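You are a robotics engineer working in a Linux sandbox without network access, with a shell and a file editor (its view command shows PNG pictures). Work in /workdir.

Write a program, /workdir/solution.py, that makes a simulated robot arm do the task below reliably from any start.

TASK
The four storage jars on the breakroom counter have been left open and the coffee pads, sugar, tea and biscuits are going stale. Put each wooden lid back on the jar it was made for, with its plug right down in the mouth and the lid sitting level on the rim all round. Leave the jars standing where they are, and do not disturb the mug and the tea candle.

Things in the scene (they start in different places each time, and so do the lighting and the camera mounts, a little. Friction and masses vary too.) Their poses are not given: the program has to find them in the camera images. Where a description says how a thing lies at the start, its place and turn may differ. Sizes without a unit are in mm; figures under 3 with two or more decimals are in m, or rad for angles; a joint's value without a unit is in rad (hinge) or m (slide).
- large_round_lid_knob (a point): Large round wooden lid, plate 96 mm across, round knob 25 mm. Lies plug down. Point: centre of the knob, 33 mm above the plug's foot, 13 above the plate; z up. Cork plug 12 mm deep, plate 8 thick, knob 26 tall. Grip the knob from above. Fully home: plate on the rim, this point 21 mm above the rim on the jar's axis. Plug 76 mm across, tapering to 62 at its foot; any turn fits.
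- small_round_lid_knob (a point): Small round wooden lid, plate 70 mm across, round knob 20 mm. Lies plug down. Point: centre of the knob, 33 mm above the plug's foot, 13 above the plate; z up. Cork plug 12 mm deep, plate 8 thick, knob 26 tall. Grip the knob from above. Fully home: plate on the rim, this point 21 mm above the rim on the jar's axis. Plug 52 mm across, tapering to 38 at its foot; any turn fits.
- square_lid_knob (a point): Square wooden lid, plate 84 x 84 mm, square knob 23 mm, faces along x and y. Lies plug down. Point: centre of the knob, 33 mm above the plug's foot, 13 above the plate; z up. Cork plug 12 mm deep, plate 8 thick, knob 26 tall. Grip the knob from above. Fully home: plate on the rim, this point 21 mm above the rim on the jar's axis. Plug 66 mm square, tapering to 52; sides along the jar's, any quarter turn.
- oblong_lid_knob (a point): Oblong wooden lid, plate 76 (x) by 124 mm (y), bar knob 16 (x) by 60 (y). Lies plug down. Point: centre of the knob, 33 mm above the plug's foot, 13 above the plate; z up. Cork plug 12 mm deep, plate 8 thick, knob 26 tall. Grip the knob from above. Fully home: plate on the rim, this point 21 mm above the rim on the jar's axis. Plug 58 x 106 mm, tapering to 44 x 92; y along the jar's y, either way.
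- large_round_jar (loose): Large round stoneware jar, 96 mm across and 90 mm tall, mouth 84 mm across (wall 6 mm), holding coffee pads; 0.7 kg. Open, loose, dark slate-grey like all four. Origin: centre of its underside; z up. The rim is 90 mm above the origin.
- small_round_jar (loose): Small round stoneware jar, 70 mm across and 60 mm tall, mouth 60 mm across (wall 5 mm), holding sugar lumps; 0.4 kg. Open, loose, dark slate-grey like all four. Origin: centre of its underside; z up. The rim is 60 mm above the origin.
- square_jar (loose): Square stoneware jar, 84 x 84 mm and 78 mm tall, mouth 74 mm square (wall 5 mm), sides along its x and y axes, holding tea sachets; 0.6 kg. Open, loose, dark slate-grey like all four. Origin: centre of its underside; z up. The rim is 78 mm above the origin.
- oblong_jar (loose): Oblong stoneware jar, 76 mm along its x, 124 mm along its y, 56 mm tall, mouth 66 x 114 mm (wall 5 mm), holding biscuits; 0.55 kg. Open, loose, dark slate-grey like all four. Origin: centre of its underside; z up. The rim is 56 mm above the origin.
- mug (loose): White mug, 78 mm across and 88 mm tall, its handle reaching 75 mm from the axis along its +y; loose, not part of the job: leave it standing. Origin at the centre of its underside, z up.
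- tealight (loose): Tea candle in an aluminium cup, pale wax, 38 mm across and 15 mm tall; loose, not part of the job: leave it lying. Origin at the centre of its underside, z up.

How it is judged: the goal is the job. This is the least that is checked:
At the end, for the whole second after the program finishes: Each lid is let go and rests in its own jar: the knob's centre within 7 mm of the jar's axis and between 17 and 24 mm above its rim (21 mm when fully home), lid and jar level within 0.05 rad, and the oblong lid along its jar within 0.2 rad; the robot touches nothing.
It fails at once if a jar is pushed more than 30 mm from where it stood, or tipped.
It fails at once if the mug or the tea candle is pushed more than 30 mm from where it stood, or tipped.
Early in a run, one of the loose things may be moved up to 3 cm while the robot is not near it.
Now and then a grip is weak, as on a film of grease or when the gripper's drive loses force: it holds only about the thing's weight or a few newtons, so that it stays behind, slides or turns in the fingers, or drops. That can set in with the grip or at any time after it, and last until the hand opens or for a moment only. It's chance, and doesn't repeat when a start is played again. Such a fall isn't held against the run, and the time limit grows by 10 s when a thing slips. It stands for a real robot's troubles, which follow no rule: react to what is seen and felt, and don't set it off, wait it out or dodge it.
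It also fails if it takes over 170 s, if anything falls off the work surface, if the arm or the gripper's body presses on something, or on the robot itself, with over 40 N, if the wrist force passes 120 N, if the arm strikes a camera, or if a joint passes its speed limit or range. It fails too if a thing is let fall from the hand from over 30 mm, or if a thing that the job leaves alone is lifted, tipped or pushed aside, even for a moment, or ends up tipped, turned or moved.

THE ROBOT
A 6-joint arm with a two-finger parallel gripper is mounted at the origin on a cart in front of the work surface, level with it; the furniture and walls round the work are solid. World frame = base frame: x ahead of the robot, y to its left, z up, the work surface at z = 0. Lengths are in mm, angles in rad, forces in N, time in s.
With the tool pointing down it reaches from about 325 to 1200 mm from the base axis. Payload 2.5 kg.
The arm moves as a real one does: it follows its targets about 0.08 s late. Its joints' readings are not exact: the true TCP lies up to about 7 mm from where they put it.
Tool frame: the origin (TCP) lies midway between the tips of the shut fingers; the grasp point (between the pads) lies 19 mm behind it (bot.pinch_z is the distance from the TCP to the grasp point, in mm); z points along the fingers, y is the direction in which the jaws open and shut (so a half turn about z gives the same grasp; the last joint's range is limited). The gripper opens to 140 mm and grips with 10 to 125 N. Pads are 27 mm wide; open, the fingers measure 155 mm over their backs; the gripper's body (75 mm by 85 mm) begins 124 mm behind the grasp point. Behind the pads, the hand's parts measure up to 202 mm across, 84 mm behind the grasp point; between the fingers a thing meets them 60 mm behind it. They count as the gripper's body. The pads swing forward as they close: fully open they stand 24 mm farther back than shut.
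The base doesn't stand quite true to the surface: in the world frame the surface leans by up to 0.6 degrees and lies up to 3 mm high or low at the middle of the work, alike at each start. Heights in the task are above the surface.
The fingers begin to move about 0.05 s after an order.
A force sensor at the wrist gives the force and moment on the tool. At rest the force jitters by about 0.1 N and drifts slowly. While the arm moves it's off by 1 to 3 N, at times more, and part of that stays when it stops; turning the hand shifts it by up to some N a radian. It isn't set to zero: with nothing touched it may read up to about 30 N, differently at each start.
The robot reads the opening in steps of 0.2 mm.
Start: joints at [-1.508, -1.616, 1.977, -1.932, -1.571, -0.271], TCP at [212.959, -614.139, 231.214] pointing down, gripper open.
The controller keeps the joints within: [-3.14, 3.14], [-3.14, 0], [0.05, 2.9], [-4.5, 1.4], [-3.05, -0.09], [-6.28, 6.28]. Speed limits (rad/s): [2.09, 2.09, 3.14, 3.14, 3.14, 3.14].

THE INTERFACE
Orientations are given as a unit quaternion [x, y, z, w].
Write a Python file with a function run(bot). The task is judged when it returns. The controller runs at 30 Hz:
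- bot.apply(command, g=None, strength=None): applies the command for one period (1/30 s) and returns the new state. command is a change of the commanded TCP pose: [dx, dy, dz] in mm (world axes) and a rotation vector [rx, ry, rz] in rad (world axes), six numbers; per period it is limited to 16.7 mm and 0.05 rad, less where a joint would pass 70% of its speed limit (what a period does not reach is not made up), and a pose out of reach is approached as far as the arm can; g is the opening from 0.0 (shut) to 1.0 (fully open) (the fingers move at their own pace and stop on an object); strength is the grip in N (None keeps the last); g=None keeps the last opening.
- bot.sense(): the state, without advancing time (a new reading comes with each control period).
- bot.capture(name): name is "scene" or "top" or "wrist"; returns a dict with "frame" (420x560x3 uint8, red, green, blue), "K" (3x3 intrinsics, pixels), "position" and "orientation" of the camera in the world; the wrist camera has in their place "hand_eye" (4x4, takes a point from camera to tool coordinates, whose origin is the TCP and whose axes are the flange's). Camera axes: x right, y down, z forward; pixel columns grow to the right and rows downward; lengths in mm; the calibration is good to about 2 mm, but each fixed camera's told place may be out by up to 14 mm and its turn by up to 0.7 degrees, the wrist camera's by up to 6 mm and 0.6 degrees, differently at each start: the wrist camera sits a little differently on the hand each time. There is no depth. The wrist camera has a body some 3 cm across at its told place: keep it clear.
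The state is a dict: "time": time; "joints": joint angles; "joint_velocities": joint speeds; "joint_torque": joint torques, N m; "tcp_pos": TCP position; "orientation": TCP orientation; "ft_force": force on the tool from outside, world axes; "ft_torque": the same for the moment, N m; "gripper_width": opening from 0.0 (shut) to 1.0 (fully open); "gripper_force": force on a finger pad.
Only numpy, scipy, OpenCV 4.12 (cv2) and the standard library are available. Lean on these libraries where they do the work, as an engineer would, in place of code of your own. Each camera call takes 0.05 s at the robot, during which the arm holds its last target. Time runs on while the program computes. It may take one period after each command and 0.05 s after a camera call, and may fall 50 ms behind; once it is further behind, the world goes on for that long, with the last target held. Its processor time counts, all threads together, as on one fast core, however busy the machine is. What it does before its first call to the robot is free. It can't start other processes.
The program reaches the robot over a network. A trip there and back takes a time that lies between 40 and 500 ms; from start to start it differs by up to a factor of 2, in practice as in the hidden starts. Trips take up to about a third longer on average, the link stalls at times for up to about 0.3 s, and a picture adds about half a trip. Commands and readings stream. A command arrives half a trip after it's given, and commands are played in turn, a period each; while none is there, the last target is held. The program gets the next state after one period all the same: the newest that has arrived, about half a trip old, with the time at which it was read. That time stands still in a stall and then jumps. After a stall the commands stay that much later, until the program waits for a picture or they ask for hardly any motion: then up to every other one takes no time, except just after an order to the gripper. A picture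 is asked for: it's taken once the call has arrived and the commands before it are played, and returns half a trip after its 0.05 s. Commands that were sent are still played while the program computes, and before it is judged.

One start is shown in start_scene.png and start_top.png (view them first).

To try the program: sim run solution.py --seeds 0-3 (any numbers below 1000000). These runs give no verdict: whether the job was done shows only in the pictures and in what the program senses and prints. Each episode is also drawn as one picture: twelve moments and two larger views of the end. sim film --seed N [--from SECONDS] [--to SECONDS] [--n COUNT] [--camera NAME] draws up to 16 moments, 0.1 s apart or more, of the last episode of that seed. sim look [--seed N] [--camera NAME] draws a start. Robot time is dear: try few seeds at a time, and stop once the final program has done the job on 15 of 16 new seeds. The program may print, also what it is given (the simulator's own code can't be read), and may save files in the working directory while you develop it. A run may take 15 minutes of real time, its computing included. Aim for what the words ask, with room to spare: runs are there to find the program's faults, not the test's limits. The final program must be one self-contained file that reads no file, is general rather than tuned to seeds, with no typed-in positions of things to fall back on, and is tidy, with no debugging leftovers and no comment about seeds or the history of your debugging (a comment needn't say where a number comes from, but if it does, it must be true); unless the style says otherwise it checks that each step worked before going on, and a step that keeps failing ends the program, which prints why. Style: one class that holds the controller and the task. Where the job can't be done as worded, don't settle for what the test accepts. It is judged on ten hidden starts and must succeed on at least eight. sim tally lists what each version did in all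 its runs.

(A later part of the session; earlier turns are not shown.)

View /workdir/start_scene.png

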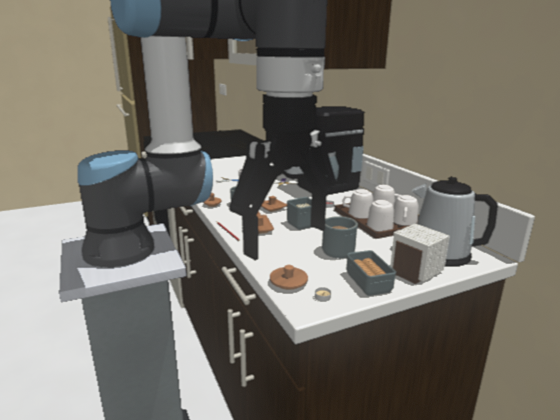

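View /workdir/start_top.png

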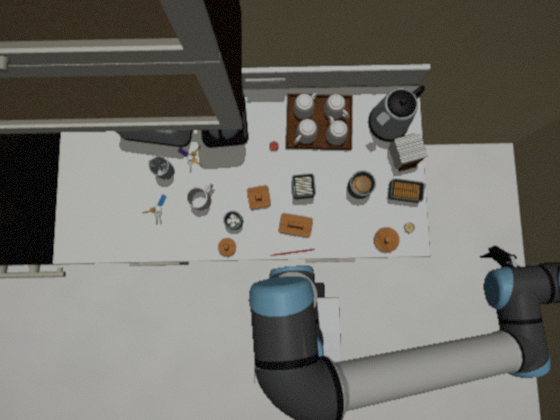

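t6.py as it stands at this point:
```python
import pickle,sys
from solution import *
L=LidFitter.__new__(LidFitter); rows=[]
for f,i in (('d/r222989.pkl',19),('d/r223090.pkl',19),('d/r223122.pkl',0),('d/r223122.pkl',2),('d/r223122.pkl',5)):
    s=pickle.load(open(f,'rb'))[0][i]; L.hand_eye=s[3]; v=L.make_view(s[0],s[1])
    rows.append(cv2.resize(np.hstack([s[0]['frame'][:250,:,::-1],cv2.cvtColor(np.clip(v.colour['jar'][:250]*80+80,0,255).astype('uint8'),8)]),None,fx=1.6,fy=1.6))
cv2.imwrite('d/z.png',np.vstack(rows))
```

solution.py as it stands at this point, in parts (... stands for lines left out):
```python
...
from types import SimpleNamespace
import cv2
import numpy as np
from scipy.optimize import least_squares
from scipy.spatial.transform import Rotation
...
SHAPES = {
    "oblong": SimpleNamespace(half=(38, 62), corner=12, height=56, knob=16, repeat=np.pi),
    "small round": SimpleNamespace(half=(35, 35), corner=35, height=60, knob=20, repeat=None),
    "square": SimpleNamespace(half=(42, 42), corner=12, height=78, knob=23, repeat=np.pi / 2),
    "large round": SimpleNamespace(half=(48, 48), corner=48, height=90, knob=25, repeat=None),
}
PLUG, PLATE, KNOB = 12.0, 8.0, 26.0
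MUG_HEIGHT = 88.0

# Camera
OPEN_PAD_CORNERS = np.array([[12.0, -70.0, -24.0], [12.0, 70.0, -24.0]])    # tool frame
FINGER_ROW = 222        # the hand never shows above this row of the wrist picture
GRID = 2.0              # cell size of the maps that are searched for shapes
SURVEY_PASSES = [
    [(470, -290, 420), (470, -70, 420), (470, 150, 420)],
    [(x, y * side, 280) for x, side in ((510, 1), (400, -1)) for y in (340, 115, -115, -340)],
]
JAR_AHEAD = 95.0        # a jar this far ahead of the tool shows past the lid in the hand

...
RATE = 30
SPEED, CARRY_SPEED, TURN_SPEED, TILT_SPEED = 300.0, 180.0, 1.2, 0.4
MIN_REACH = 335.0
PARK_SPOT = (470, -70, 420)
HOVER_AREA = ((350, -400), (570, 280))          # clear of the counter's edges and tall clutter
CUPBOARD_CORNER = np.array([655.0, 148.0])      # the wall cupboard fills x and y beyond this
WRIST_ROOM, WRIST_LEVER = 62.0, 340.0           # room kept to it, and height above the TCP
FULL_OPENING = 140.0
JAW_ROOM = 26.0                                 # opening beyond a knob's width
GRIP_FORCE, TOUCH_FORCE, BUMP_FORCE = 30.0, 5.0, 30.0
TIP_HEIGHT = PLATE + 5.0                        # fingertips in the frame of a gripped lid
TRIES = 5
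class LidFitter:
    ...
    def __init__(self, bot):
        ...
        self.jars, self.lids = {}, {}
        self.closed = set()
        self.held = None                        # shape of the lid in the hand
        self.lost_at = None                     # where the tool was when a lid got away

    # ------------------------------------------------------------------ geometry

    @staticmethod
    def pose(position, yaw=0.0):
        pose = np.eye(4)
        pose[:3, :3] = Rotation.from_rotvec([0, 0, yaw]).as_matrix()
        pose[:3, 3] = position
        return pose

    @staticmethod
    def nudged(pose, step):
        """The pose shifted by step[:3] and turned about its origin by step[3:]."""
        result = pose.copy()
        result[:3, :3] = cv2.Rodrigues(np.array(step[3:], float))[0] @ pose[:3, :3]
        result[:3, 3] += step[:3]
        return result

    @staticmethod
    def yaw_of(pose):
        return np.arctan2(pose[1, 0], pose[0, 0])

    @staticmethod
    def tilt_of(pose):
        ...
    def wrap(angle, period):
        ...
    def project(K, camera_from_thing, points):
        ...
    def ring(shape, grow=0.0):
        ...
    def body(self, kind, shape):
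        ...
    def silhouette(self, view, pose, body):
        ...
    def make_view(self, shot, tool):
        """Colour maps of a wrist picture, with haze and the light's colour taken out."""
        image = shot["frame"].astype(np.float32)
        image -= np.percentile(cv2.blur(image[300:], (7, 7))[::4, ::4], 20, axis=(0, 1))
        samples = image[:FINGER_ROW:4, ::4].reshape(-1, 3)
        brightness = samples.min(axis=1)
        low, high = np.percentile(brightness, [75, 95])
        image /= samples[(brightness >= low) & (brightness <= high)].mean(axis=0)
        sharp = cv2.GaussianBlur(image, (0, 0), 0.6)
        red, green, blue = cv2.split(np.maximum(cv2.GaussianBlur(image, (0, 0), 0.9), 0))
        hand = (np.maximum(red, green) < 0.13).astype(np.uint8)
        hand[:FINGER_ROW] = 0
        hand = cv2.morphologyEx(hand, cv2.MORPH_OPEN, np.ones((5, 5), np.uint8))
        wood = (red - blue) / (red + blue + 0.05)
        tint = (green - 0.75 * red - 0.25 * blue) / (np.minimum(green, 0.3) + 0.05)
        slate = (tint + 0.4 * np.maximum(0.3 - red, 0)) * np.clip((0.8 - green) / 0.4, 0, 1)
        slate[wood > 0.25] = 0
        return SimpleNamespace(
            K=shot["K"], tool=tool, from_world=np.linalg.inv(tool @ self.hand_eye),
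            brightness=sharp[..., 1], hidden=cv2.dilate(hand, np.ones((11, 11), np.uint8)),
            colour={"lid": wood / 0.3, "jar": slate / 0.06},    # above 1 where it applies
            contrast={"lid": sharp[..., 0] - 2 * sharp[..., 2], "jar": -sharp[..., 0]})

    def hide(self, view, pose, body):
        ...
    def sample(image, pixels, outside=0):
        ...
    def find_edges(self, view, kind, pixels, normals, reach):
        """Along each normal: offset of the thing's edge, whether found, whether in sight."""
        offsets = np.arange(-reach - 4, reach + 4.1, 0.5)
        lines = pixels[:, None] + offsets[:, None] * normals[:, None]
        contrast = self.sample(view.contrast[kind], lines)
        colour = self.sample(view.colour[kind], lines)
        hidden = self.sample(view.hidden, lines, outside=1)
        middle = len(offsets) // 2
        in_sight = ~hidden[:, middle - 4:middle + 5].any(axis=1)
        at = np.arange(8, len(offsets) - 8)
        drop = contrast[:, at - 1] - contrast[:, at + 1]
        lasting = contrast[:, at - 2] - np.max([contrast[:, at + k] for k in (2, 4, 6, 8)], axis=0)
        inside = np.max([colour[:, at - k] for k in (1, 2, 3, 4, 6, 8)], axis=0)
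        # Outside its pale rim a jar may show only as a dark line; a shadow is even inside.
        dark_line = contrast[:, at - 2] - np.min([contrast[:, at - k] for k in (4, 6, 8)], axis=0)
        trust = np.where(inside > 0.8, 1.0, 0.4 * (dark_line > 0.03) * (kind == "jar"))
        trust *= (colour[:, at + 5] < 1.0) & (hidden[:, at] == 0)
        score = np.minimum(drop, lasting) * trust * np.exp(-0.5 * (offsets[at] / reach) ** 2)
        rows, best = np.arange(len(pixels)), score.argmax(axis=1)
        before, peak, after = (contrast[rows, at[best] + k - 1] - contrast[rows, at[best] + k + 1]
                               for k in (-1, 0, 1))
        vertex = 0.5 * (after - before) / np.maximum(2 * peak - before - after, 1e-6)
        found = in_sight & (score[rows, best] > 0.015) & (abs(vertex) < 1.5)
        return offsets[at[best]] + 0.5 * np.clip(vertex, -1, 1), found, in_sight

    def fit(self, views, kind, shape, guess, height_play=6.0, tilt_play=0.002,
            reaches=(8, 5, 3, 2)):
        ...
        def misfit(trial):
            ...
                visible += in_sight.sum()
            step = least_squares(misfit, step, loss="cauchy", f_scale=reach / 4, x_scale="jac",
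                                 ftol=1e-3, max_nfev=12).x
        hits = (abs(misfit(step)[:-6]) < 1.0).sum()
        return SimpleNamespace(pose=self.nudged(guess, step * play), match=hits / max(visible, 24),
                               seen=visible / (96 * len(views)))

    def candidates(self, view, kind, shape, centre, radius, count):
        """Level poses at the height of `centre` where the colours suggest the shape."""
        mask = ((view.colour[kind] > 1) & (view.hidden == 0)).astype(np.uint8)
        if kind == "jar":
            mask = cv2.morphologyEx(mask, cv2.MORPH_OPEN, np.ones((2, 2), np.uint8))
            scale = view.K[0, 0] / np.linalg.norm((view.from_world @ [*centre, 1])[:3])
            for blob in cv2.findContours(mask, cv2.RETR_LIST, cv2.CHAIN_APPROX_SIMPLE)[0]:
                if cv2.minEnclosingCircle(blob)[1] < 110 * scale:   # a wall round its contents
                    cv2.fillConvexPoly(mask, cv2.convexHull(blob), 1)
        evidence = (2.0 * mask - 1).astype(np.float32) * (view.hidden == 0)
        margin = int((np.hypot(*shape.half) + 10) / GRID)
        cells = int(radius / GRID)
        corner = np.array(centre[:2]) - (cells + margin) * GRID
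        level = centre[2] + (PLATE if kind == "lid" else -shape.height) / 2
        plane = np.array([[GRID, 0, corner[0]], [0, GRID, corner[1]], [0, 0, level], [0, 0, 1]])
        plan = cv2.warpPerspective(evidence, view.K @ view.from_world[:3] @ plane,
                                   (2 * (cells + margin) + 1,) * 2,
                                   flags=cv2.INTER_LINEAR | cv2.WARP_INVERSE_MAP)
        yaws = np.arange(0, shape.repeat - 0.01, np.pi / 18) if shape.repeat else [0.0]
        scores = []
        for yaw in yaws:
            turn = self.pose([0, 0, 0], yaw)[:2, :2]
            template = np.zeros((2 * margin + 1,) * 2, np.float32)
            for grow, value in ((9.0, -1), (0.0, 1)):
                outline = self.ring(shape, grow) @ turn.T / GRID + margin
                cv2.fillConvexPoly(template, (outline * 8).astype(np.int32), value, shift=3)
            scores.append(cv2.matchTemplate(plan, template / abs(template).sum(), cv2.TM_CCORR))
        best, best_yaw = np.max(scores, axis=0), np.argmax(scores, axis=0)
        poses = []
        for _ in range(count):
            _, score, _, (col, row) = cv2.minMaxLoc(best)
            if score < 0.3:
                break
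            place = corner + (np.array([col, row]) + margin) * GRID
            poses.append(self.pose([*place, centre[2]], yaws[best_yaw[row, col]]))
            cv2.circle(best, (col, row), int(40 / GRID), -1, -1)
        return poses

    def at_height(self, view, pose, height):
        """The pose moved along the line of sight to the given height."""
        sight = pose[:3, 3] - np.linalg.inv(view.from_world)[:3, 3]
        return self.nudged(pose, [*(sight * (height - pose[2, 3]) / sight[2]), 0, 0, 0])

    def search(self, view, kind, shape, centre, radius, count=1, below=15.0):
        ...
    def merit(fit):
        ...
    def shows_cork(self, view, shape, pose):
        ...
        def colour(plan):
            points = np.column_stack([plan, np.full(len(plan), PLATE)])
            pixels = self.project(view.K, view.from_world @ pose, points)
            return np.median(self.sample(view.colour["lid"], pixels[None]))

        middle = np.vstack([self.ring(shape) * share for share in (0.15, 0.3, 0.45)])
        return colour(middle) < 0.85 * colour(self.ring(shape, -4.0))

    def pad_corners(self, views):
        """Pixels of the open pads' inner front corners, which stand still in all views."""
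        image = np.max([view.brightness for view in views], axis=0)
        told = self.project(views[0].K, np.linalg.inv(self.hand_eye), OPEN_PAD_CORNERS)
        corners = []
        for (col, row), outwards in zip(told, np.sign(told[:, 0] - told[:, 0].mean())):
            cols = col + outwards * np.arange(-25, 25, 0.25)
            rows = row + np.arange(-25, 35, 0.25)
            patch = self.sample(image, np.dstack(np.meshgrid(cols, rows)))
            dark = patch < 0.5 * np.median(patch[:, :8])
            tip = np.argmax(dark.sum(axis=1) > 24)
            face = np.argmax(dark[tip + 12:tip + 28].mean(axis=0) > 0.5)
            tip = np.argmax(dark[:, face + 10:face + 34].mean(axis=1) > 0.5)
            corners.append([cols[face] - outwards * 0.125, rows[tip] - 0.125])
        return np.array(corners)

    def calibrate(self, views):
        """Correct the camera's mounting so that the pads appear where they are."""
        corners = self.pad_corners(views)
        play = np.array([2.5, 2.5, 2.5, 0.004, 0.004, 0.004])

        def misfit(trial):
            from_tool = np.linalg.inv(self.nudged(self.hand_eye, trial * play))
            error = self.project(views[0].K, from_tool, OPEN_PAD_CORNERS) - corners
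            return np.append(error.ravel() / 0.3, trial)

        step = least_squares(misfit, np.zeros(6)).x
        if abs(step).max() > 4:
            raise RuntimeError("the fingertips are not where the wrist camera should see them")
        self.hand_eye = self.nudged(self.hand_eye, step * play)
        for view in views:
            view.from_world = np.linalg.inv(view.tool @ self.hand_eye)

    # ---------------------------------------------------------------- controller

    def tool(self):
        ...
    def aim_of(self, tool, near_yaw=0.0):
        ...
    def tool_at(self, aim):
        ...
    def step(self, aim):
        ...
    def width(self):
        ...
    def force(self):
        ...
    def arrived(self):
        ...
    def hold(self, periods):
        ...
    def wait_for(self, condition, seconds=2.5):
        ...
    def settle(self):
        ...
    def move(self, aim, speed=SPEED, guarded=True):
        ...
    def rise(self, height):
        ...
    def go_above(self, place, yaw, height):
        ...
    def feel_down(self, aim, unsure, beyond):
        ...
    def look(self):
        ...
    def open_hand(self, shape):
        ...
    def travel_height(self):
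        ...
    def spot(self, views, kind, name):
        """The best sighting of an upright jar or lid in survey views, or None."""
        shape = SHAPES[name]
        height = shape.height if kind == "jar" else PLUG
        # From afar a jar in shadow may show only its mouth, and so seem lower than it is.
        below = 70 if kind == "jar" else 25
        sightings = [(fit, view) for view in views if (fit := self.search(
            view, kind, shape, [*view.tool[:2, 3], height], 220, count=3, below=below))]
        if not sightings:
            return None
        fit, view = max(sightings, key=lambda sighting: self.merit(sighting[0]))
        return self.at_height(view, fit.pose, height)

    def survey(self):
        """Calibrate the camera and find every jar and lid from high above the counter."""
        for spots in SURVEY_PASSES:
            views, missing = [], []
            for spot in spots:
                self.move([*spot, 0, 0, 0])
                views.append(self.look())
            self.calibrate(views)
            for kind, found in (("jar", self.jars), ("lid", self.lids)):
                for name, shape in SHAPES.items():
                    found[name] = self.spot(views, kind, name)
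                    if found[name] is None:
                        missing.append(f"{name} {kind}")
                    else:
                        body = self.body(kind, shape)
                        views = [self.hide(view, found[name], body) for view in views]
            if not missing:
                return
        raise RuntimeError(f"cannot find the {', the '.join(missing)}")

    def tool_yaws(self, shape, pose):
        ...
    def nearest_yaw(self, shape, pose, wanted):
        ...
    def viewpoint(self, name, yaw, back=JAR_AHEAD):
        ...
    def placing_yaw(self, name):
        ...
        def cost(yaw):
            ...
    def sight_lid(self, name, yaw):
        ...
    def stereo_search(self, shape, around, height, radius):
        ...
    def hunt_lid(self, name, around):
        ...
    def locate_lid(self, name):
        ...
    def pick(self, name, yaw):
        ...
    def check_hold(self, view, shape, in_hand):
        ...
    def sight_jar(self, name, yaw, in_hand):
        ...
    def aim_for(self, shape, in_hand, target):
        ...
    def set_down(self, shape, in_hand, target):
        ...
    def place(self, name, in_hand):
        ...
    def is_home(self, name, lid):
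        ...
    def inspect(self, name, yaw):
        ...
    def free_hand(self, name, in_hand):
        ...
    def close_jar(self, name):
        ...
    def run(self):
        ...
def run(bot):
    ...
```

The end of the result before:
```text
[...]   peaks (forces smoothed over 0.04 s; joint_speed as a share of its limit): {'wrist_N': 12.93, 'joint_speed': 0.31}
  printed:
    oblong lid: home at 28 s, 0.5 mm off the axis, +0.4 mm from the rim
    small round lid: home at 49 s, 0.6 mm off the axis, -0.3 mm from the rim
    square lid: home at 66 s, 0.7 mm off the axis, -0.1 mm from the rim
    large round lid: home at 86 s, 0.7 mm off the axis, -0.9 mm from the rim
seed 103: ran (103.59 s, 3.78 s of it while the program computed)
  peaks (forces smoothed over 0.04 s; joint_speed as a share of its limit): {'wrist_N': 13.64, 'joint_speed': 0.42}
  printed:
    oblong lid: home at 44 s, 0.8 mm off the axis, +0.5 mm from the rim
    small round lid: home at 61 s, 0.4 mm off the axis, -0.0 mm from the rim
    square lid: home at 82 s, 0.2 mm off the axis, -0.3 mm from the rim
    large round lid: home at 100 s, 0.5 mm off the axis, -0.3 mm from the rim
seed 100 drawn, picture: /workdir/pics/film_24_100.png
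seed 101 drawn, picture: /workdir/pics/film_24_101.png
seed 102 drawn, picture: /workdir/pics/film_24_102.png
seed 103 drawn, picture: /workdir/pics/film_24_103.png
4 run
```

```bash
cd /workdir; cat > survey_only.py <<'E'

def run(bot):
    D=Dev(bot)
    for spot in SURVEY_PASSES[0]:
        D.move([*spot,0,0,0]); D.look()
    f='d/r%d.pkl'%int(_t.time()*10%1e7); print(f); pickle.dump((D.shots,np.array(D.log),D.jars,D.lids),open(f,'wb'))
E
cat solution.py hooks.py survey_only.py > sv.py; A=$(sim run sv.py --seeds 101 | grep -o 'd/r.*pkl'); B=$(sim run sv.py --seeds 103| grep -o 'd/r.*pkl'); echo $A $B; python3 replay.py $B; python3 -c "
import pickle,cv2,numpy as np
cv2.imwrite('d/z.png',np.vstack([np.hstack([s[0]['frame'][...,::-1] for s in pickle.load(open(f,'rb'))[0]]) for f in ('$A','$B')]))
from solution import *
sh=pickle.load(open('$A','rb'))[0]
L=LidFitter.__new__(LidFitter); L.hand_eye=sh[0][0]['hand_eye']
V=[L.make_view(s[0],s[1]) for s in sh[:3]]; print(L.pad_corners(V),L.project(V[0].K,np.linalg.inv(L.hand_eye),OPEN_PAD_CORNERS))
"
```

View /workdir/d/z.png

```text
d/r2238808.pkl d/r2238865.pkl
d/r2238865.pkl
   jar oblong [ 256. -173.] ['[ 256. -173.] 0.64/0.55 dz1', '[257. -40.] 0.56/0.59 dz12']
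   jar small round [514.  -1.] ['[514.  -1.] 0.95/1.00 dz-6']
   jar square [ 410. -436.] ['[ 410. -436.] 0.96/1.00 dz-4', '[254.   3.] 0.58/0.50 dz4']
   jar large round None []
   lid oblong [381. 333.] ['[381. 333.] 1.00/0.81 dz-8']
   lid small round [ 510. -120.] ['[ 510. -120.] 0.97/1.00 dz-10', '[ 510. -120.] 0.99/1.00 dz-8']
   lid square [430.  90.] ['[430.  90.] 1.00/1.00 dz-8', '[431.  91.] 0.90/1.00 dz-5']
   lid large round [ 412. -175.] ['[ 412. -176.] 0.99/1.00 dz-6', '[ 412. -175.] 1.00/1.00 dz-6']
[[168.68012958 217.54944732]
 [439.80333929 241.11566072]] [[182.55512958 239.42444732]
 [438.17833929 239.49066072]]
```

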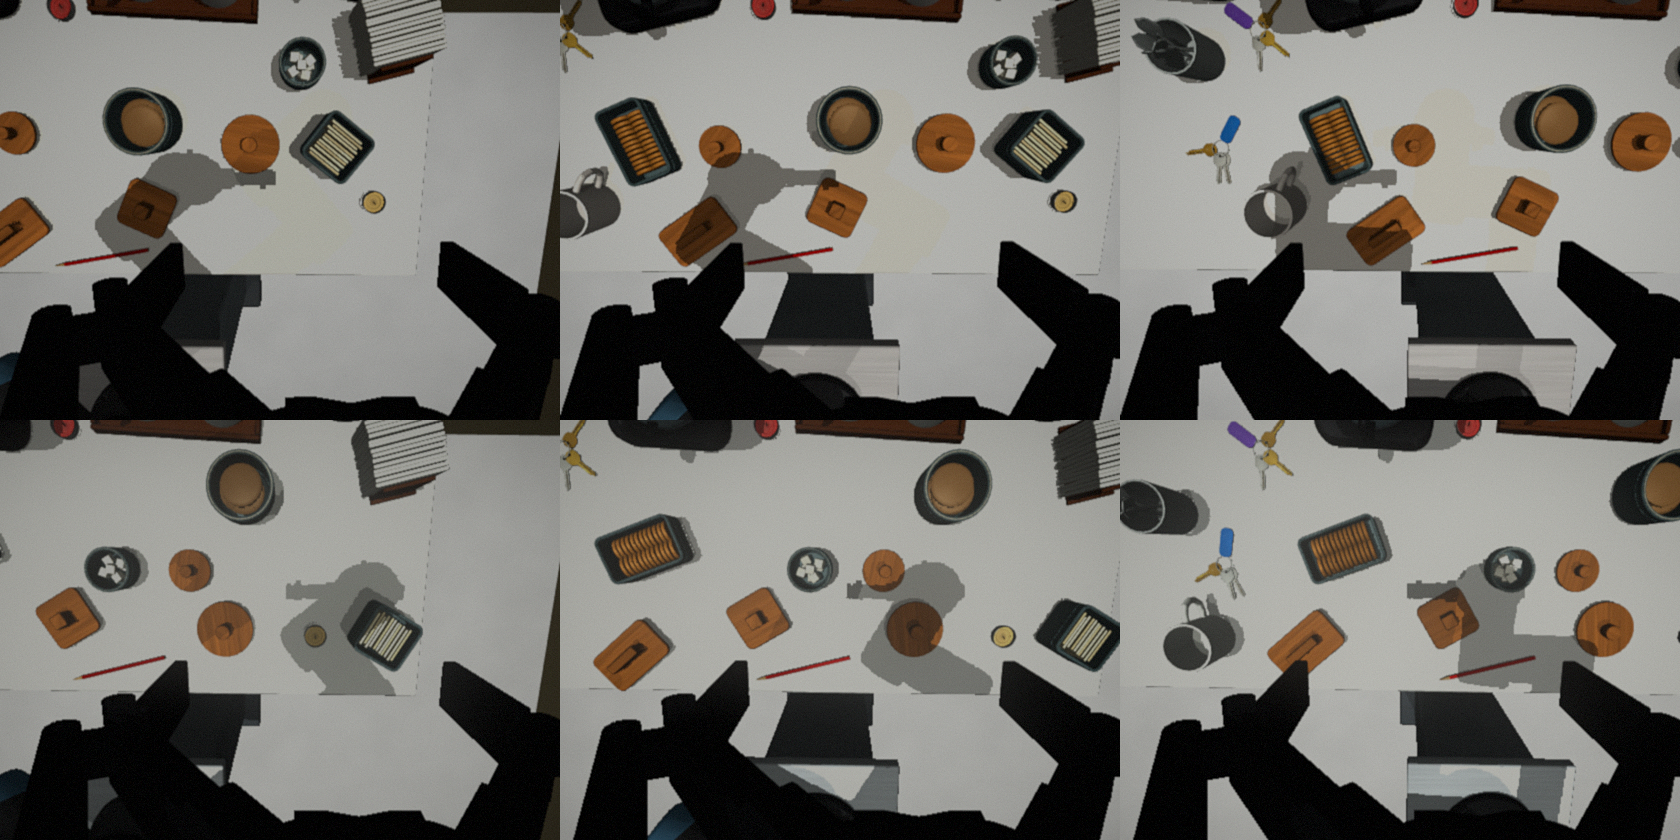

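```bash
cd /workdir; cat > t6.py <<'E'
import pickle,sys
from solution import *
np.set_printoptions(linewidth=200,precision=2,suppress=True)
L=LidFitter.__new__(LidFitter); rows=[]
for f,i in (('d/r2238865.pkl',0),('d/r2238865.pkl',1),('d/r2238865.pkl',2)):
    s=pickle.load(open(f,'rb'))[0][i]; L.hand_eye=s[3]; v=L.make_view(s[0],s[1])
    rows.append(cv2.resize(np.hstack([s[0]['frame'][:300,:,::-1],cv2.cvtColor(np.clip(v.colour['jar'][:300]*80+80,0,255).astype('uint8'),8)]),None,fx=1.6,fy=1.6))
    if i==0: print(s[0]['frame'][66,200:285:2].T, s[0]['frame'][255:262,165:175].mean((0,1)),s[0]['frame'][380:400,20:50].mean((0,1)))
    if i==2: print(s[0]['frame'][128,170:280:3].T)
cv2.imwrite('d/z.png',np.vstack(rows))
E
python3 t6.py
```

View /workdir/d/z.png

```text
[[164 164 164  94  83  41  37  38  37  42  88  95  98  95 100  96  96 101 102 106 105 106 105 104 106 100 104 101 102  99  83  71  57  45  40  72  94  71 110 112 112 118 160]
 [163 164 164  96  92  47  41  39  41  41  67  72  74  75  76  73  74  77  78  85  84  84  82  82  81  78  82  80  80  79  65  58  58  52  43  76  97  73 111 114 114 116 160]
 [158 158 159  89  80  43  36  36  34  38  48  46  48  51  50  46  52  53  53  57  57  56  57  56  57  51  56  53  53  53  42  44  55  49  41  72  91  71 104 110 106 111 153]] [20.67 20.19 19.44] [2.4  2.43 2.57]
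[[176 180 182  87  43  51  43  84 158 144 104 139  67 133  60 115  82  93  84  71 117  67 122  95 107 133  66 138  54  64  79  62  88  94 178 173 176]
 [177 177 180 100  48  49  47  68 109 102  75  98  51  92  47  83  61  66  59  53  80  49  86  67  77  95  49  96  50  71  91  66  89  92 179 174 177]
 [171 172 177  97  46  48  45  56  58  59  45  54  35  52  38  44  40  39  37  40  47  37  46  41  46  51  35  47  42  71  90  63  84  88 171 169 172]]
```

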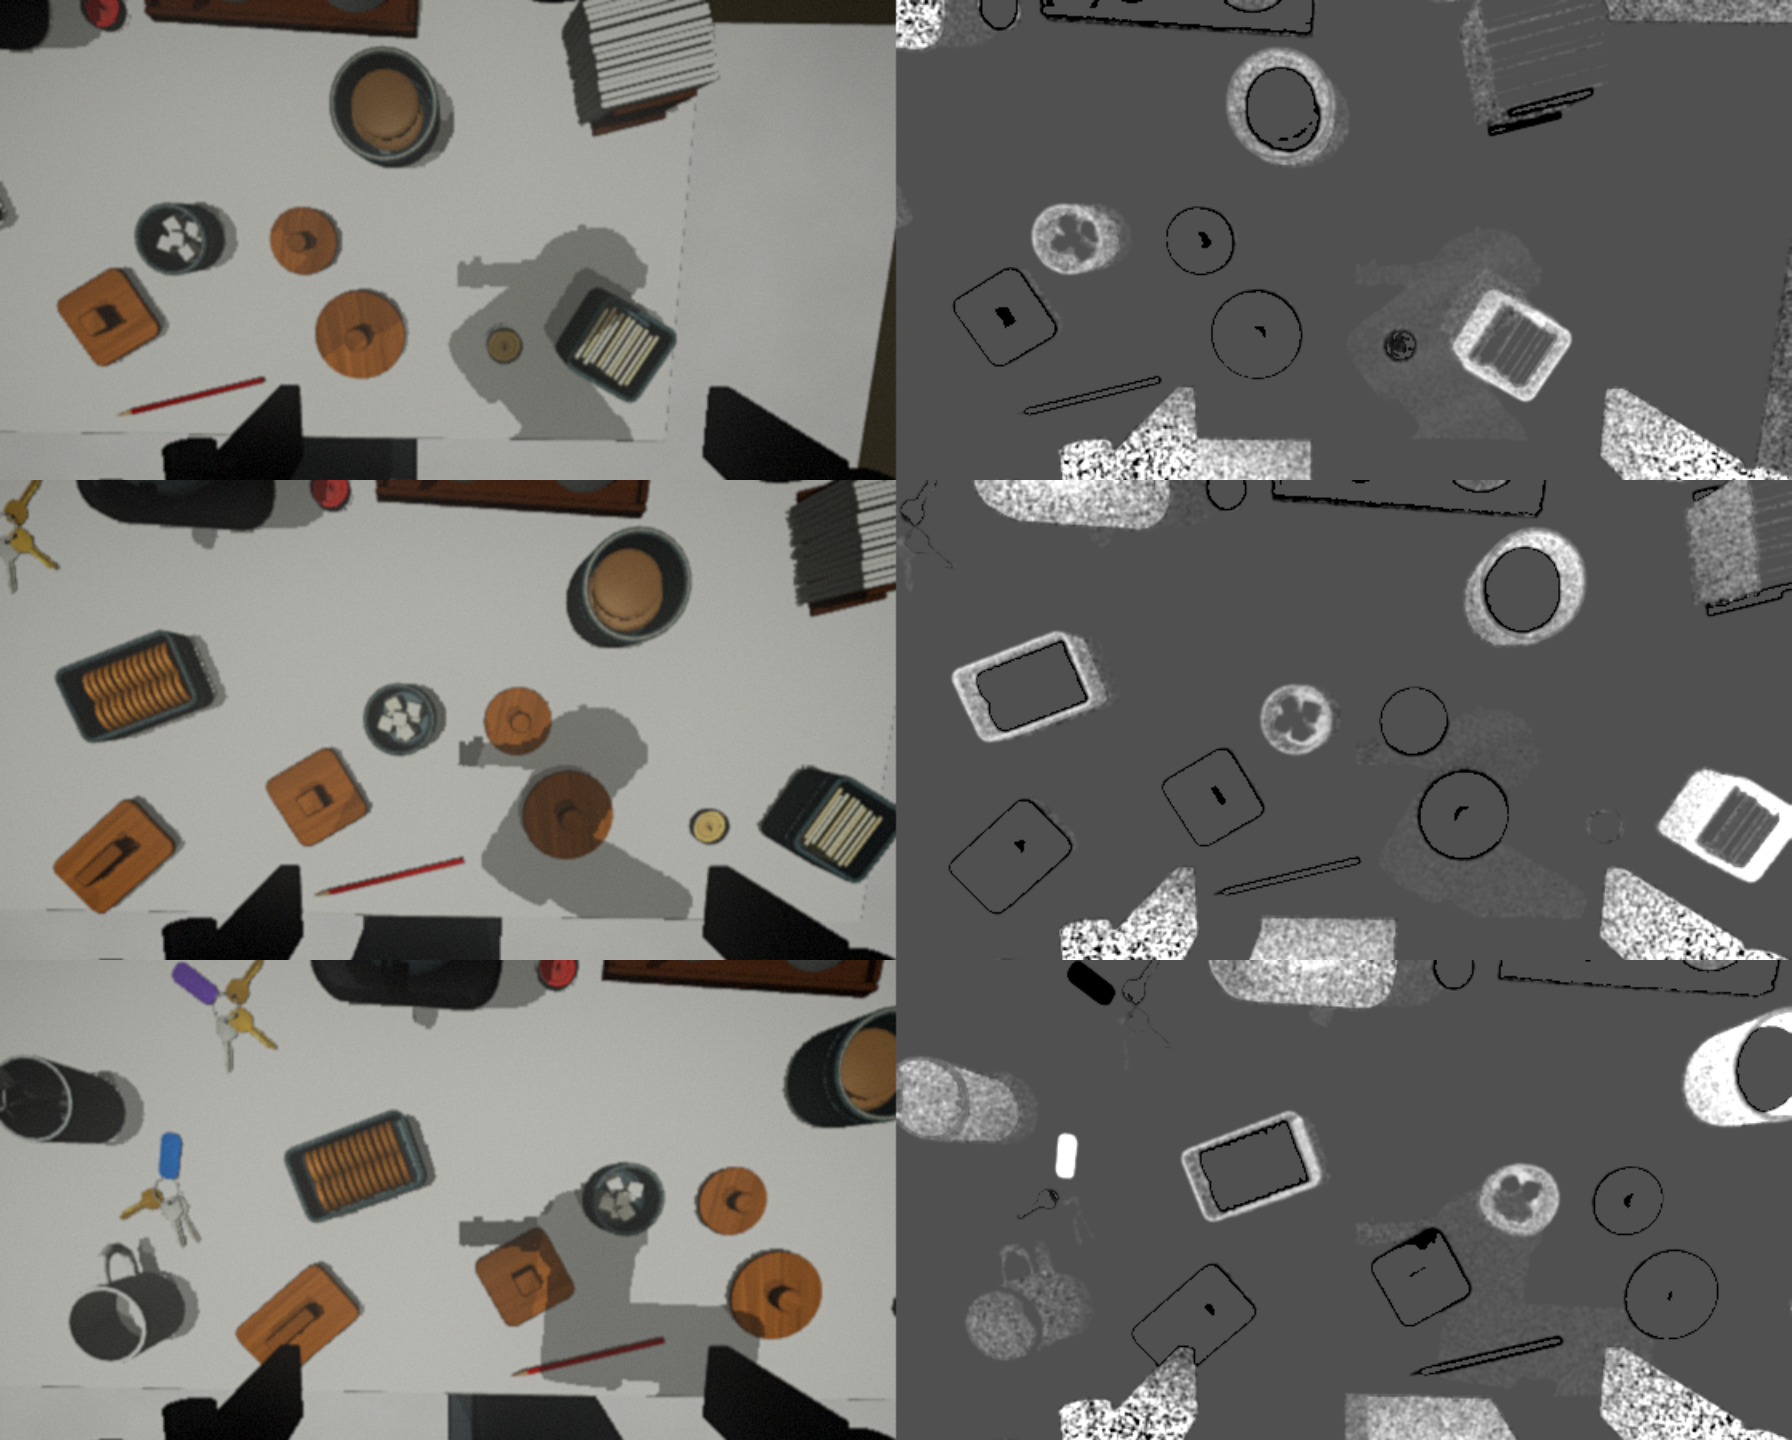

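```bash
cd /workdir; cp solution.py v1.py; python3 - <<'E'
s=open('solution.py').read()
def rep(a,b):
    global s
    assert a in s,a
    s=s.replace(a,b)
a=s.index("    def candidates("); b=s.index("    def at_height")
s=s[:a]+'''    def evidence(self, view, kind, threshold, scale):
        """A picture that is 1 on things of this kind, -1 off them and 0 where hidden."""
        mask = ((view.colour[kind] > threshold) & (view.hidden == 0)).astype(np.uint8)
        if kind == "jar":
            mask = cv2.morphologyEx(mask, cv2.MORPH_OPEN, np.ones((2, 2), np.uint8))
            for blob in cv2.findContours(mask, cv2.RETR_LIST, cv2.CHAIN_APPROX_SIMPLE)[0]:
                if cv2.minEnclosingCircle(blob)[1] < 110 * scale:   # a wall round its contents
                    cv2.fillConvexPoly(mask, cv2.convexHull(blob), 1)
        return (2 * mask.astype(np.float32) - 1) * (view.hidden == 0)

    def candidates(self, view, kind, shape, centre, radius, count):
        """Level poses at the height of `centre` where the colours suggest the shape."""
        low = np.maximum(np.array(centre[:2]) - radius, WORK_AREA[0])
        high = np.minimum(np.array(centre[:2]) + radius, WORK_AREA[1])
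        if (high <= low).any():
            return []
        margin = int((np.hypot(*shape.half) + 10) / GRID)
        size = tuple(int(span / GRID) + 2 * margin + 1 for span in high - low)
        corner = low - margin * GRID
        level = centre[2] + (PLATE if kind == "lid" else -shape.height) / 2
        plane = np.array([[GRID, 0, corner[0]], [0, GRID, corner[1]], [0, 0, level], [0, 0, 1]])
        scale = view.K[0, 0] / np.linalg.norm((view.from_world @ [*centre, 1])[:3])
        plans = [cv2.warpPerspective(self.evidence(view, kind, threshold, scale),
                                     view.K @ view.from_world[:3] @ plane, size,
                                     flags=cv2.INTER_LINEAR | cv2.WARP_INVERSE_MAP)
                 for threshold in COLOUR_THRESHOLDS]
        yaws = np.arange(0, shape.repeat - 0.01, np.pi / 18) if shape.repeat else [0.0]
        scores = []
        for yaw in yaws:
            turn = self.pose([0, 0, 0], yaw)[:2, :2]
            template = np.zeros((2 * margin + 1,) * 2, np.float32)
            for grow, value in ((9.0, -1), (0.0, 1)):
                outline = self.ring(shape, grow) @ turn.T / GRID + margin
                cv2.fillConvexPoly(template, (outline * 8).astype(np.int32), value, shift=3)
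            template /= abs(template).sum()
            scores.append(np.max([cv2.matchTemplate(plan, template, cv2.TM_CCORR)
                                  for plan in plans], axis=0))
        best, best_yaw = np.max(scores, axis=0), np.argmax(scores, axis=0)
        poses = []
        for _ in range(count):
            _, score, _, (col, row) = cv2.minMaxLoc(best)
            if score < 0.3:
                break
            place = low + np.array([col, row]) * GRID
            poses.append(self.pose([*place, centre[2]], yaws[best_yaw[row, col]]))
            cv2.circle(best, (col, row), int(40 / GRID), -1, -1)
        return poses

'''+s[b:]
rep("GRID = 2.0 ","COLOUR_THRESHOLDS = (0.45, 0.8, 1.4)    # glare weakens colours, tinted shadows feign them\nWORK_AREA = ((290, -490), (680, 420))   # the counter in front of the appliances\nGRID = 2.0 ")
rep("    # above 1 where it applies","    # about 1 or more where it applies")
rep('''        trust = np.where(inside > 0.8, 1.0,''','''        enough = np.clip(0.5 * np.median(inside.max(axis=1)), 0.45, 0.8)
        trust = np.where(inside > enough, 1.0,''')
rep("green) < 0.13)","green) < 0.17)")
rep("brightness=sharp[..., 1]","brightness=sharp.max(axis=2)")
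rep('''            dark = patch < 0.5 * np.median(patch[:, :8])
            tip = np.argmax(dark.sum(axis=1) > 24)
            face = np.argmax(dark[tip + 12:tip + 28].mean(axis=0) > 0.5)
            tip = np.argmax(dark[:, face + 10:face + 34].mean(axis=1) > 0.5)
            corners.append([cols[face] - outwards * 0.125, rows[tip] - 0.125])
''','''            dark = (patch < np.percentile(patch, 3) + 0.14).astype(np.uint8)
            dark = cv2.morphologyEx(dark, cv2.MORPH_OPEN, np.ones((24, 24), np.uint8))
            tip = np.argmax(dark.any(axis=1))
            face = np.argmax(dark[tip + 12:tip + 28].mean(axis=0) > 0.5)
            across = self.steepest_fall(patch[tip + 8:tip + 28].mean(axis=0), face)
            down = self.steepest_fall(patch[:, face + 8:face + 32].mean(axis=1), tip)
            corners.append([cols[0] + outwards * across / 4, rows[0] + down / 4])
''')
rep('''    def pad_corners(''','''    @staticmethod
    def steepest_fall(profile, near):
        """The centre of a profile's fall within ten samples of `near`."""
        at = np.arange(len(profile) - 1) + 0.5
        fall = np.maximum(-np.diff(profile), 0) ** 2 * (abs(at - near) < 10) + 1e-12
        return np.average(at, weights=fall)

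    def pad_corners(''')
rep('''        if abs(step).max() > 4:
            raise RuntimeError("the fingertips are not where the wrist camera should see them")
''','''        if abs(step).max() > 3.5:
            return False
''')
rep('''view.tool @ self.hand_eye)

''','''view.tool @ self.hand_eye)
        return True

''')
rep('''so that the pads appear where they are."""''','''so that the pads appear where they are, if it can."""''')
rep('''            self.calibrate(views)
''','''            if not self.calibrate(views):
                missing.append("fingertips")
''')
rep('''count=3, below=below))]''','''count=4, below=below))
            and self.merit(fit) > 0.68]''')
open('solution.py','w').write(s)
E
awk 'length>100' solution.py; time python3 replay.py; cat > t8.py <<'E'
import pickle,glob,v1,solution,numpy as np
np.set_printoptions(precision=1,suppress=True,linewidth=200)
for f in sorted(glob.glob('d/r*.pkl')):
    sh=pickle.load(open(f,'rb'))[0]; o=[]
    for M in (v1,solution):
        L=M.LidFitter.__new__(M.LidFitter); L.hand_eye=sh[0][0]['hand_eye']; V=[L.make_view(s[0],s[1]) for s in sh[:3]]; o.append(L.pad_corners(V).ravel())
    print(f,o[1],o[1]-o[0],[np.abs(L.pad_corners([v]).ravel()-o[1]).max().round(1) for v in V])
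E
python3 t8.py
```

```text
d/r222600.pkl
   jar oblong [ 416. -389.] ['[ 416. -389.] 0.96/0.81 dz-6']
   jar small round [ 517. -294.] ['[ 517. -294.] 0.97/1.00 dz-3', '[ 517. -295.] 0.94/1.00 dz3']
   jar square [ 615. -154.] ['[ 615. -154.] 0.99/1.00 dz-4', '[ 615. -153.] 0.96/1.00 dz-2']
   jar large round [450. 112.] ['[450. 112.] 0.98/1.00 dz-4', '[451. 114.] 0.95/1.00 dz2']
      close 4 oblong (array([ 415.9, -386.2,   53.8]), 0.95, 0.69)
      close 12 oblong (array([ 415.7, -386.2,   53.8]), 1.0, 0.7)
      close 20 oblong (array([ 415.9, -386.3,   53.8]), 0.99, 0.7)
      close 28 oblong (array([ 415.8, -386.3,   53.8]), 1.0, 0.7)
d/r222734.pkl
   jar oblong [448. 265.] ['[448. 265.] 0.99/1.00 dz-6']
   jar small round [ 406. -304.] ['[ 406. -304.] 0.98/1.00 dz-6']
   jar square [ 622. -263.] ['[ 622. -263.] 0.99/1.00 dz-4', '[ 623. -262.] 0.96/1.00 dz-3']
   jar large round [531. -25.] ['[531. -25.] 1.00/1.00 dz3', '[532. -23.] 1.00/1.00 dz4']
      close 4 oblong (array([448.6, 268.5,  51.4]), 1.0, 0.72)
      close 9 small round (array([ 406.1, -300. ,   55.8]), 1.0, 1.0)
      close 14 square (array([ 624.1, -260.6,   74.7]), 1.0, 1.0)
      close 19 large round (array([531.7, -22.4,  86.2]), 0.94, 0.93)
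d/r222747.pkl
   jar oblong [588. 197.] ['[588. 197.] 0.99/1.00 dz-3']
   jar small round [586.  23.] ['[586.  23.] 1.00/1.00 dz-3', '[587.  24.] 0.94/1.00 dz-5']
   jar square [ 546. -418.] ['[ 546. -418.] 0.86/1.00 dz-2']
   jar large round [ 556. -111.] ['[ 556. -111.] 0.96/1.00 dz-1', '[ 557. -110.] 0.92/1.00 dz2']
d/r222989.pkl
   jar oblong [588. 197.] ['[588. 197.] 0.99/1.00 dz-3']
   jar small round [586.  23.] ['[586.  23.] 1.00/1.00 dz-3', '[587.  24.] 0.94/1.00 dz-5']
   jar square [ 546. -418.] ['[ 546. -418.] 0.86/1.00 dz-2']
   jar large round [ 556. -111.] ['[ 556. -111.] 0.96/1.00 dz-1', '[ 557. -110.] 0.92/1.00 dz2']
      close 5 oblong (array([586.6, 198.7,  52.1]), 0.99, 0.7)
      close 10 small round (array([585.8,  24.7,  55. ]), 1.0, 1.0)
      close 15 square (array([ 545.7, -416.5,   77. ]), 0.86, 1.0)
      close 20 large round (array([ 555.6, -108.9,   86.7]), 1.0, 0.97)
      close 21 large round (array([ 555.6, -109. ,   86.6]), 0.93, 1.0)
      close 24 large round (array([ 555.7, -109. ,   86.6]), 0.98, 1.0)
      close 25 large round (array([ 555.7, -109. ,   86.7]), 0.9, 1.0)
      close 28 large round (array([ 555.6, -108.9,   86.6]), 0.97, 1.0)
      close 29 large round (array([ 555.6, -109. ,   86.6]), 0.89, 1.0)
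d/r223090.pkl
   jar oblong [ 594. -167.] ['[ 594. -168.] 0.91/1.00 dz1', '[ 594. -167.] 0.93/1.00 dz-3']
   jar small round [ 531. -419.] ['[ 531. -419.] 1.00/1.00 dz-9']
   jar square [621.  94.] ['[621.  94.] 0.99/1.00 dz-1', '[622.  96.] 0.99/1.00 dz-5']
   jar large round [ 479. -271.] ['[ 479. -271.] 0.97/1.00 dz1', '[ 478. -271.] 0.96/1.00 dz-5']
      close 4 oblong (array([ 597.2, -167.4,   52.6]), 0.94, 0.71)
      close 10 small round (array([ 534.1, -420.4,   55.7]), 0.99, 1.0)
      close 15 square (array([624.9,  96.7,  74. ]), 0.99, 1.0)
      close 20 large round (array([ 480.2, -271.7,   85.9]), 0.96, 1.0)
d/r223122.pkl
   jar oblong [ 574. -102.] ['[ 574. -102.] 0.99/1.00 dz-6', '[ 575. -101.] 0.98/1.00 dz-4']
   jar small round [592. 274.] ['[592. 274.] 1.00/1.00 dz-6']
   jar square [ 477. -227.] ['[ 477. -227.] 1.00/1.00 dz-4', '[ 477. -226.] 1.00/1.00 dz-3']
   jar large round [ 616. -256.] ['[ 616. -256.] 0.95/1.00 dz3', '[ 615. -251.] 0.79/1.00 dz-8']
d/r223333.pkl
   jar oblong [ 467. -321.] ['[ 467. -321.] 0.98/1.00 dz-1']
   jar small round [ 508. -152.] ['[ 507. -153.] 0.92/1.00 dz-2', '[ 508. -152.] 0.97/1.00 dz-5']
   jar square [ 609. -281.] ['[ 609. -281.] 0.99/1.00 dz-2', '[ 609. -281.] 0.99/1.00 dz-4']
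   jar large round [529. 285.] ['[529. 285.] 0.86/1.00 dz3']
      close 4 oblong (array([ 469.3, -318.2,   54.4]), 0.97, 0.69)
      close 9 small round (array([ 509. , -150. ,   56.2]), 0.99, 1.0)
      close 15 square (array([ 612.2, -280.6,   74.4]), 0.99, 1.0)
      close 20 large round (array([529.5, 288.1,  85.2]), 0.99, 1.0)
d/r223336.pkl
   jar oblong [519.  95.] ['[512.  95.] 0.83/1.00 dz4', '[519.  95.] 0.99/1.00 dz-3']
   jar small round [ 605. -232.] ['[ 605. -232.] 0.99/1.00 dz-0', '[ 605. -232.] 0.97/1.00 dz-10']
   jar square [ 450. -370.] ['[ 450. -370.] 0.99/1.00 dz-3']
   jar large round [604. -12.] ['[604. -12.] 0.98/1.00 dz3', '[603.  -6.] 0.84/1.00 dz-9']
      close 5 oblong (array([515.9,  93. ,  52.1]), 0.95, 0.69)
      close 9 square (array([ 447.7, -371.6,   75.7]), 1.0, 1.0)
      close 10 small round (array([ 603.7, -233.2,   56.3]), 0.99, 1.0)
      close 15 square (array([ 447.8, -371.5,   75.5]), 0.99, 1.0)
      close 20 large round (array([603. , -12.6,  86.5]), 0.98, 0.97)
d/r223339.pkl
   jar oblong [ 394. -436.] ['[ 394. -436.] 0.97/0.60 dz-6']
   jar small round [592.  58.] ['[592.  58.] 0.99/1.00 dz-6', '[592.  59.] 0.99/1.00 dz-5']
   jar square [ 598. -306.] ['[ 598. -306.] 0.97/1.00 dz-3']
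   jar large round [519. 223.] ['[519. 223.] 1.00/1.00 dz-2']
      close 4 oblong (array([ 396.6, -438.7,   54. ]), 1.0, 0.69)
      close 9 small round (array([593.2,  57.7,  55.2]), 0.99, 1.0)
      close 14 square (array([ 599.8, -306.1,   75.9]), 0.98, 1.0)
      close 20 large round (array([518.6, 222.2,  85.1]), 1.0, 0.98)
d/r223342.pkl
   jar oblong [ 574. -102.] ['[ 574. -102.] 0.99/1.00 dz-6', '[ 575. -101.] 0.98/1.00 dz-4']
   jar small round [592. 274.] ['[592. 274.] 1.00/1.00 dz-6']
   jar square [ 477. -227.] ['[ 477. -227.] 1.00/1.00 dz-4', '[ 477. -226.] 1.00/1.00 dz-3']
   jar large round [ 616. -256.] ['[ 616. -256.] 0.95/1.00 dz3', '[ 615. -251.] 0.79/1.00 dz-8']
      close 4 oblong (array([576.5, -97.7,  52.9]), 0.98, 0.67)
      close 9 small round (array([593.7, 276.4,  53.8]), 0.88, 1.0)
      close 14 square (array([ 478.6, -226.5,   75. ]), 1.0, 1.0)
      close 19 large round (array([ 618.7, -254.7,   85.9]), 1.0, 1.0)
d/r2238808.pkl
   jar oblong [527. 267.] ['[527. 267.] 1.00/1.00 dz-6']
   jar small round [ 640. -305.] ['[ 640. -305.] 0.99/1.00 dz-3', '[ 641. -305.] 0.97/1.00 dz-10']
   jar square [ 517. -358.] ['[ 517. -358.] 1.00/1.00 dz-3']
   jar large round [555. -67.] ['[555. -67.] 1.00/1.00 dz-4', '[556. -65.] 0.95/1.00 dz1', '[557. -64.] 0.99/1.00 dz0']
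d/r2238865.pkl
   jar oblong [543. 260.] ['[543. 260.] 0.99/1.00 dz1']
   jar small round [514.  -1.] ['[514.  -3.] 0.93/1.00 dz1', '[514.  -1.] 0.97/1.00 dz-6']
   jar square [ 410. -436.] ['[ 410. -436.] 0.96/1.00 dz-4']
   jar large round [ 630. -213.] ['[ 630. -213.] 0.99/1.00 dz1', '[ 630. -212.] 0.93/1.00 dz1']
d/r222600.pkl [184.8 242.7 438.9 244.3] [-0.2  0.2  0.   0.2] [np.float64(0.0), np.float64(27.9), np.float64(0.1)]
d/r222734.pkl [187.3 243.  440.  244.2] [-0.2  0.2  0.1  0. ] [np.float64(0.1), np.float64(0.7), np.float64(0.4)]
d/r222747.pkl [186.8 237.2 446.6 238.1] [ 0.1 -0.1  0.  -0. ] [np.float64(0.0), np.float64(0.5), np.float64(0.5)]
d/r222989.pkl [186.8 237.2 446.6 238.1] [ 0.1 -0.1  0.  -0. ] [np.float64(0.0), np.float64(0.5), np.float64(0.5)]
d/r223090.pkl [180.7 238.1 439.8 237.4] [ 0.  -0.2  0.2  0.3] [np.float64(0.1), np.float64(0.1), np.float64(0.1)]
d/r223122.pkl [178.1 239.1 435.9 240.8] [-0.1  0.   0.   0.5] [np.float64(0.1), np.float64(0.1), np.float64(0.5)]
d/r223333.pkl [190.1 230.5 448.4 232.9] [-0.4 -0.3 -0.1  0.6] [np.float64(0.1), np.float64(0.3), np.float64(0.3)]
d/r223336.pkl [182.4 240.  434.8 239.3] [-0.2  0.2  0.   0.2] [np.float64(0.0), np.float64(0.3), np.float64(0.0)]
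d/r223339.pkl [178.5 236.3 437.9 238.3] [-0.2  0.   0.1  0.2] [np.float64(0.0), np.float64(0.3), np.float64(0.3)]
d/r223342.pkl [178.1 239.1 435.9 240.8] [-0.1  0.   0.   0.5] [np.float64(0.1), np.float64(0.1), np.float64(0.5)]
d/r2238808.pkl [182.1 242.3 439.9 241.3] [13.4 24.8  0.1  0.2] [np.float64(0.1), np.float64(0.3), np.float64(0.3)]
d/r2238865.pkl [187.1 240.3 442.  241.1] [ 0.2  0.  -0.3 -0. ] [np.float64(0.0), np.float64(0.2), np.float64(0.4)]

real	0m42.023s
user	0m42.528s
sys	0m0.605s
```

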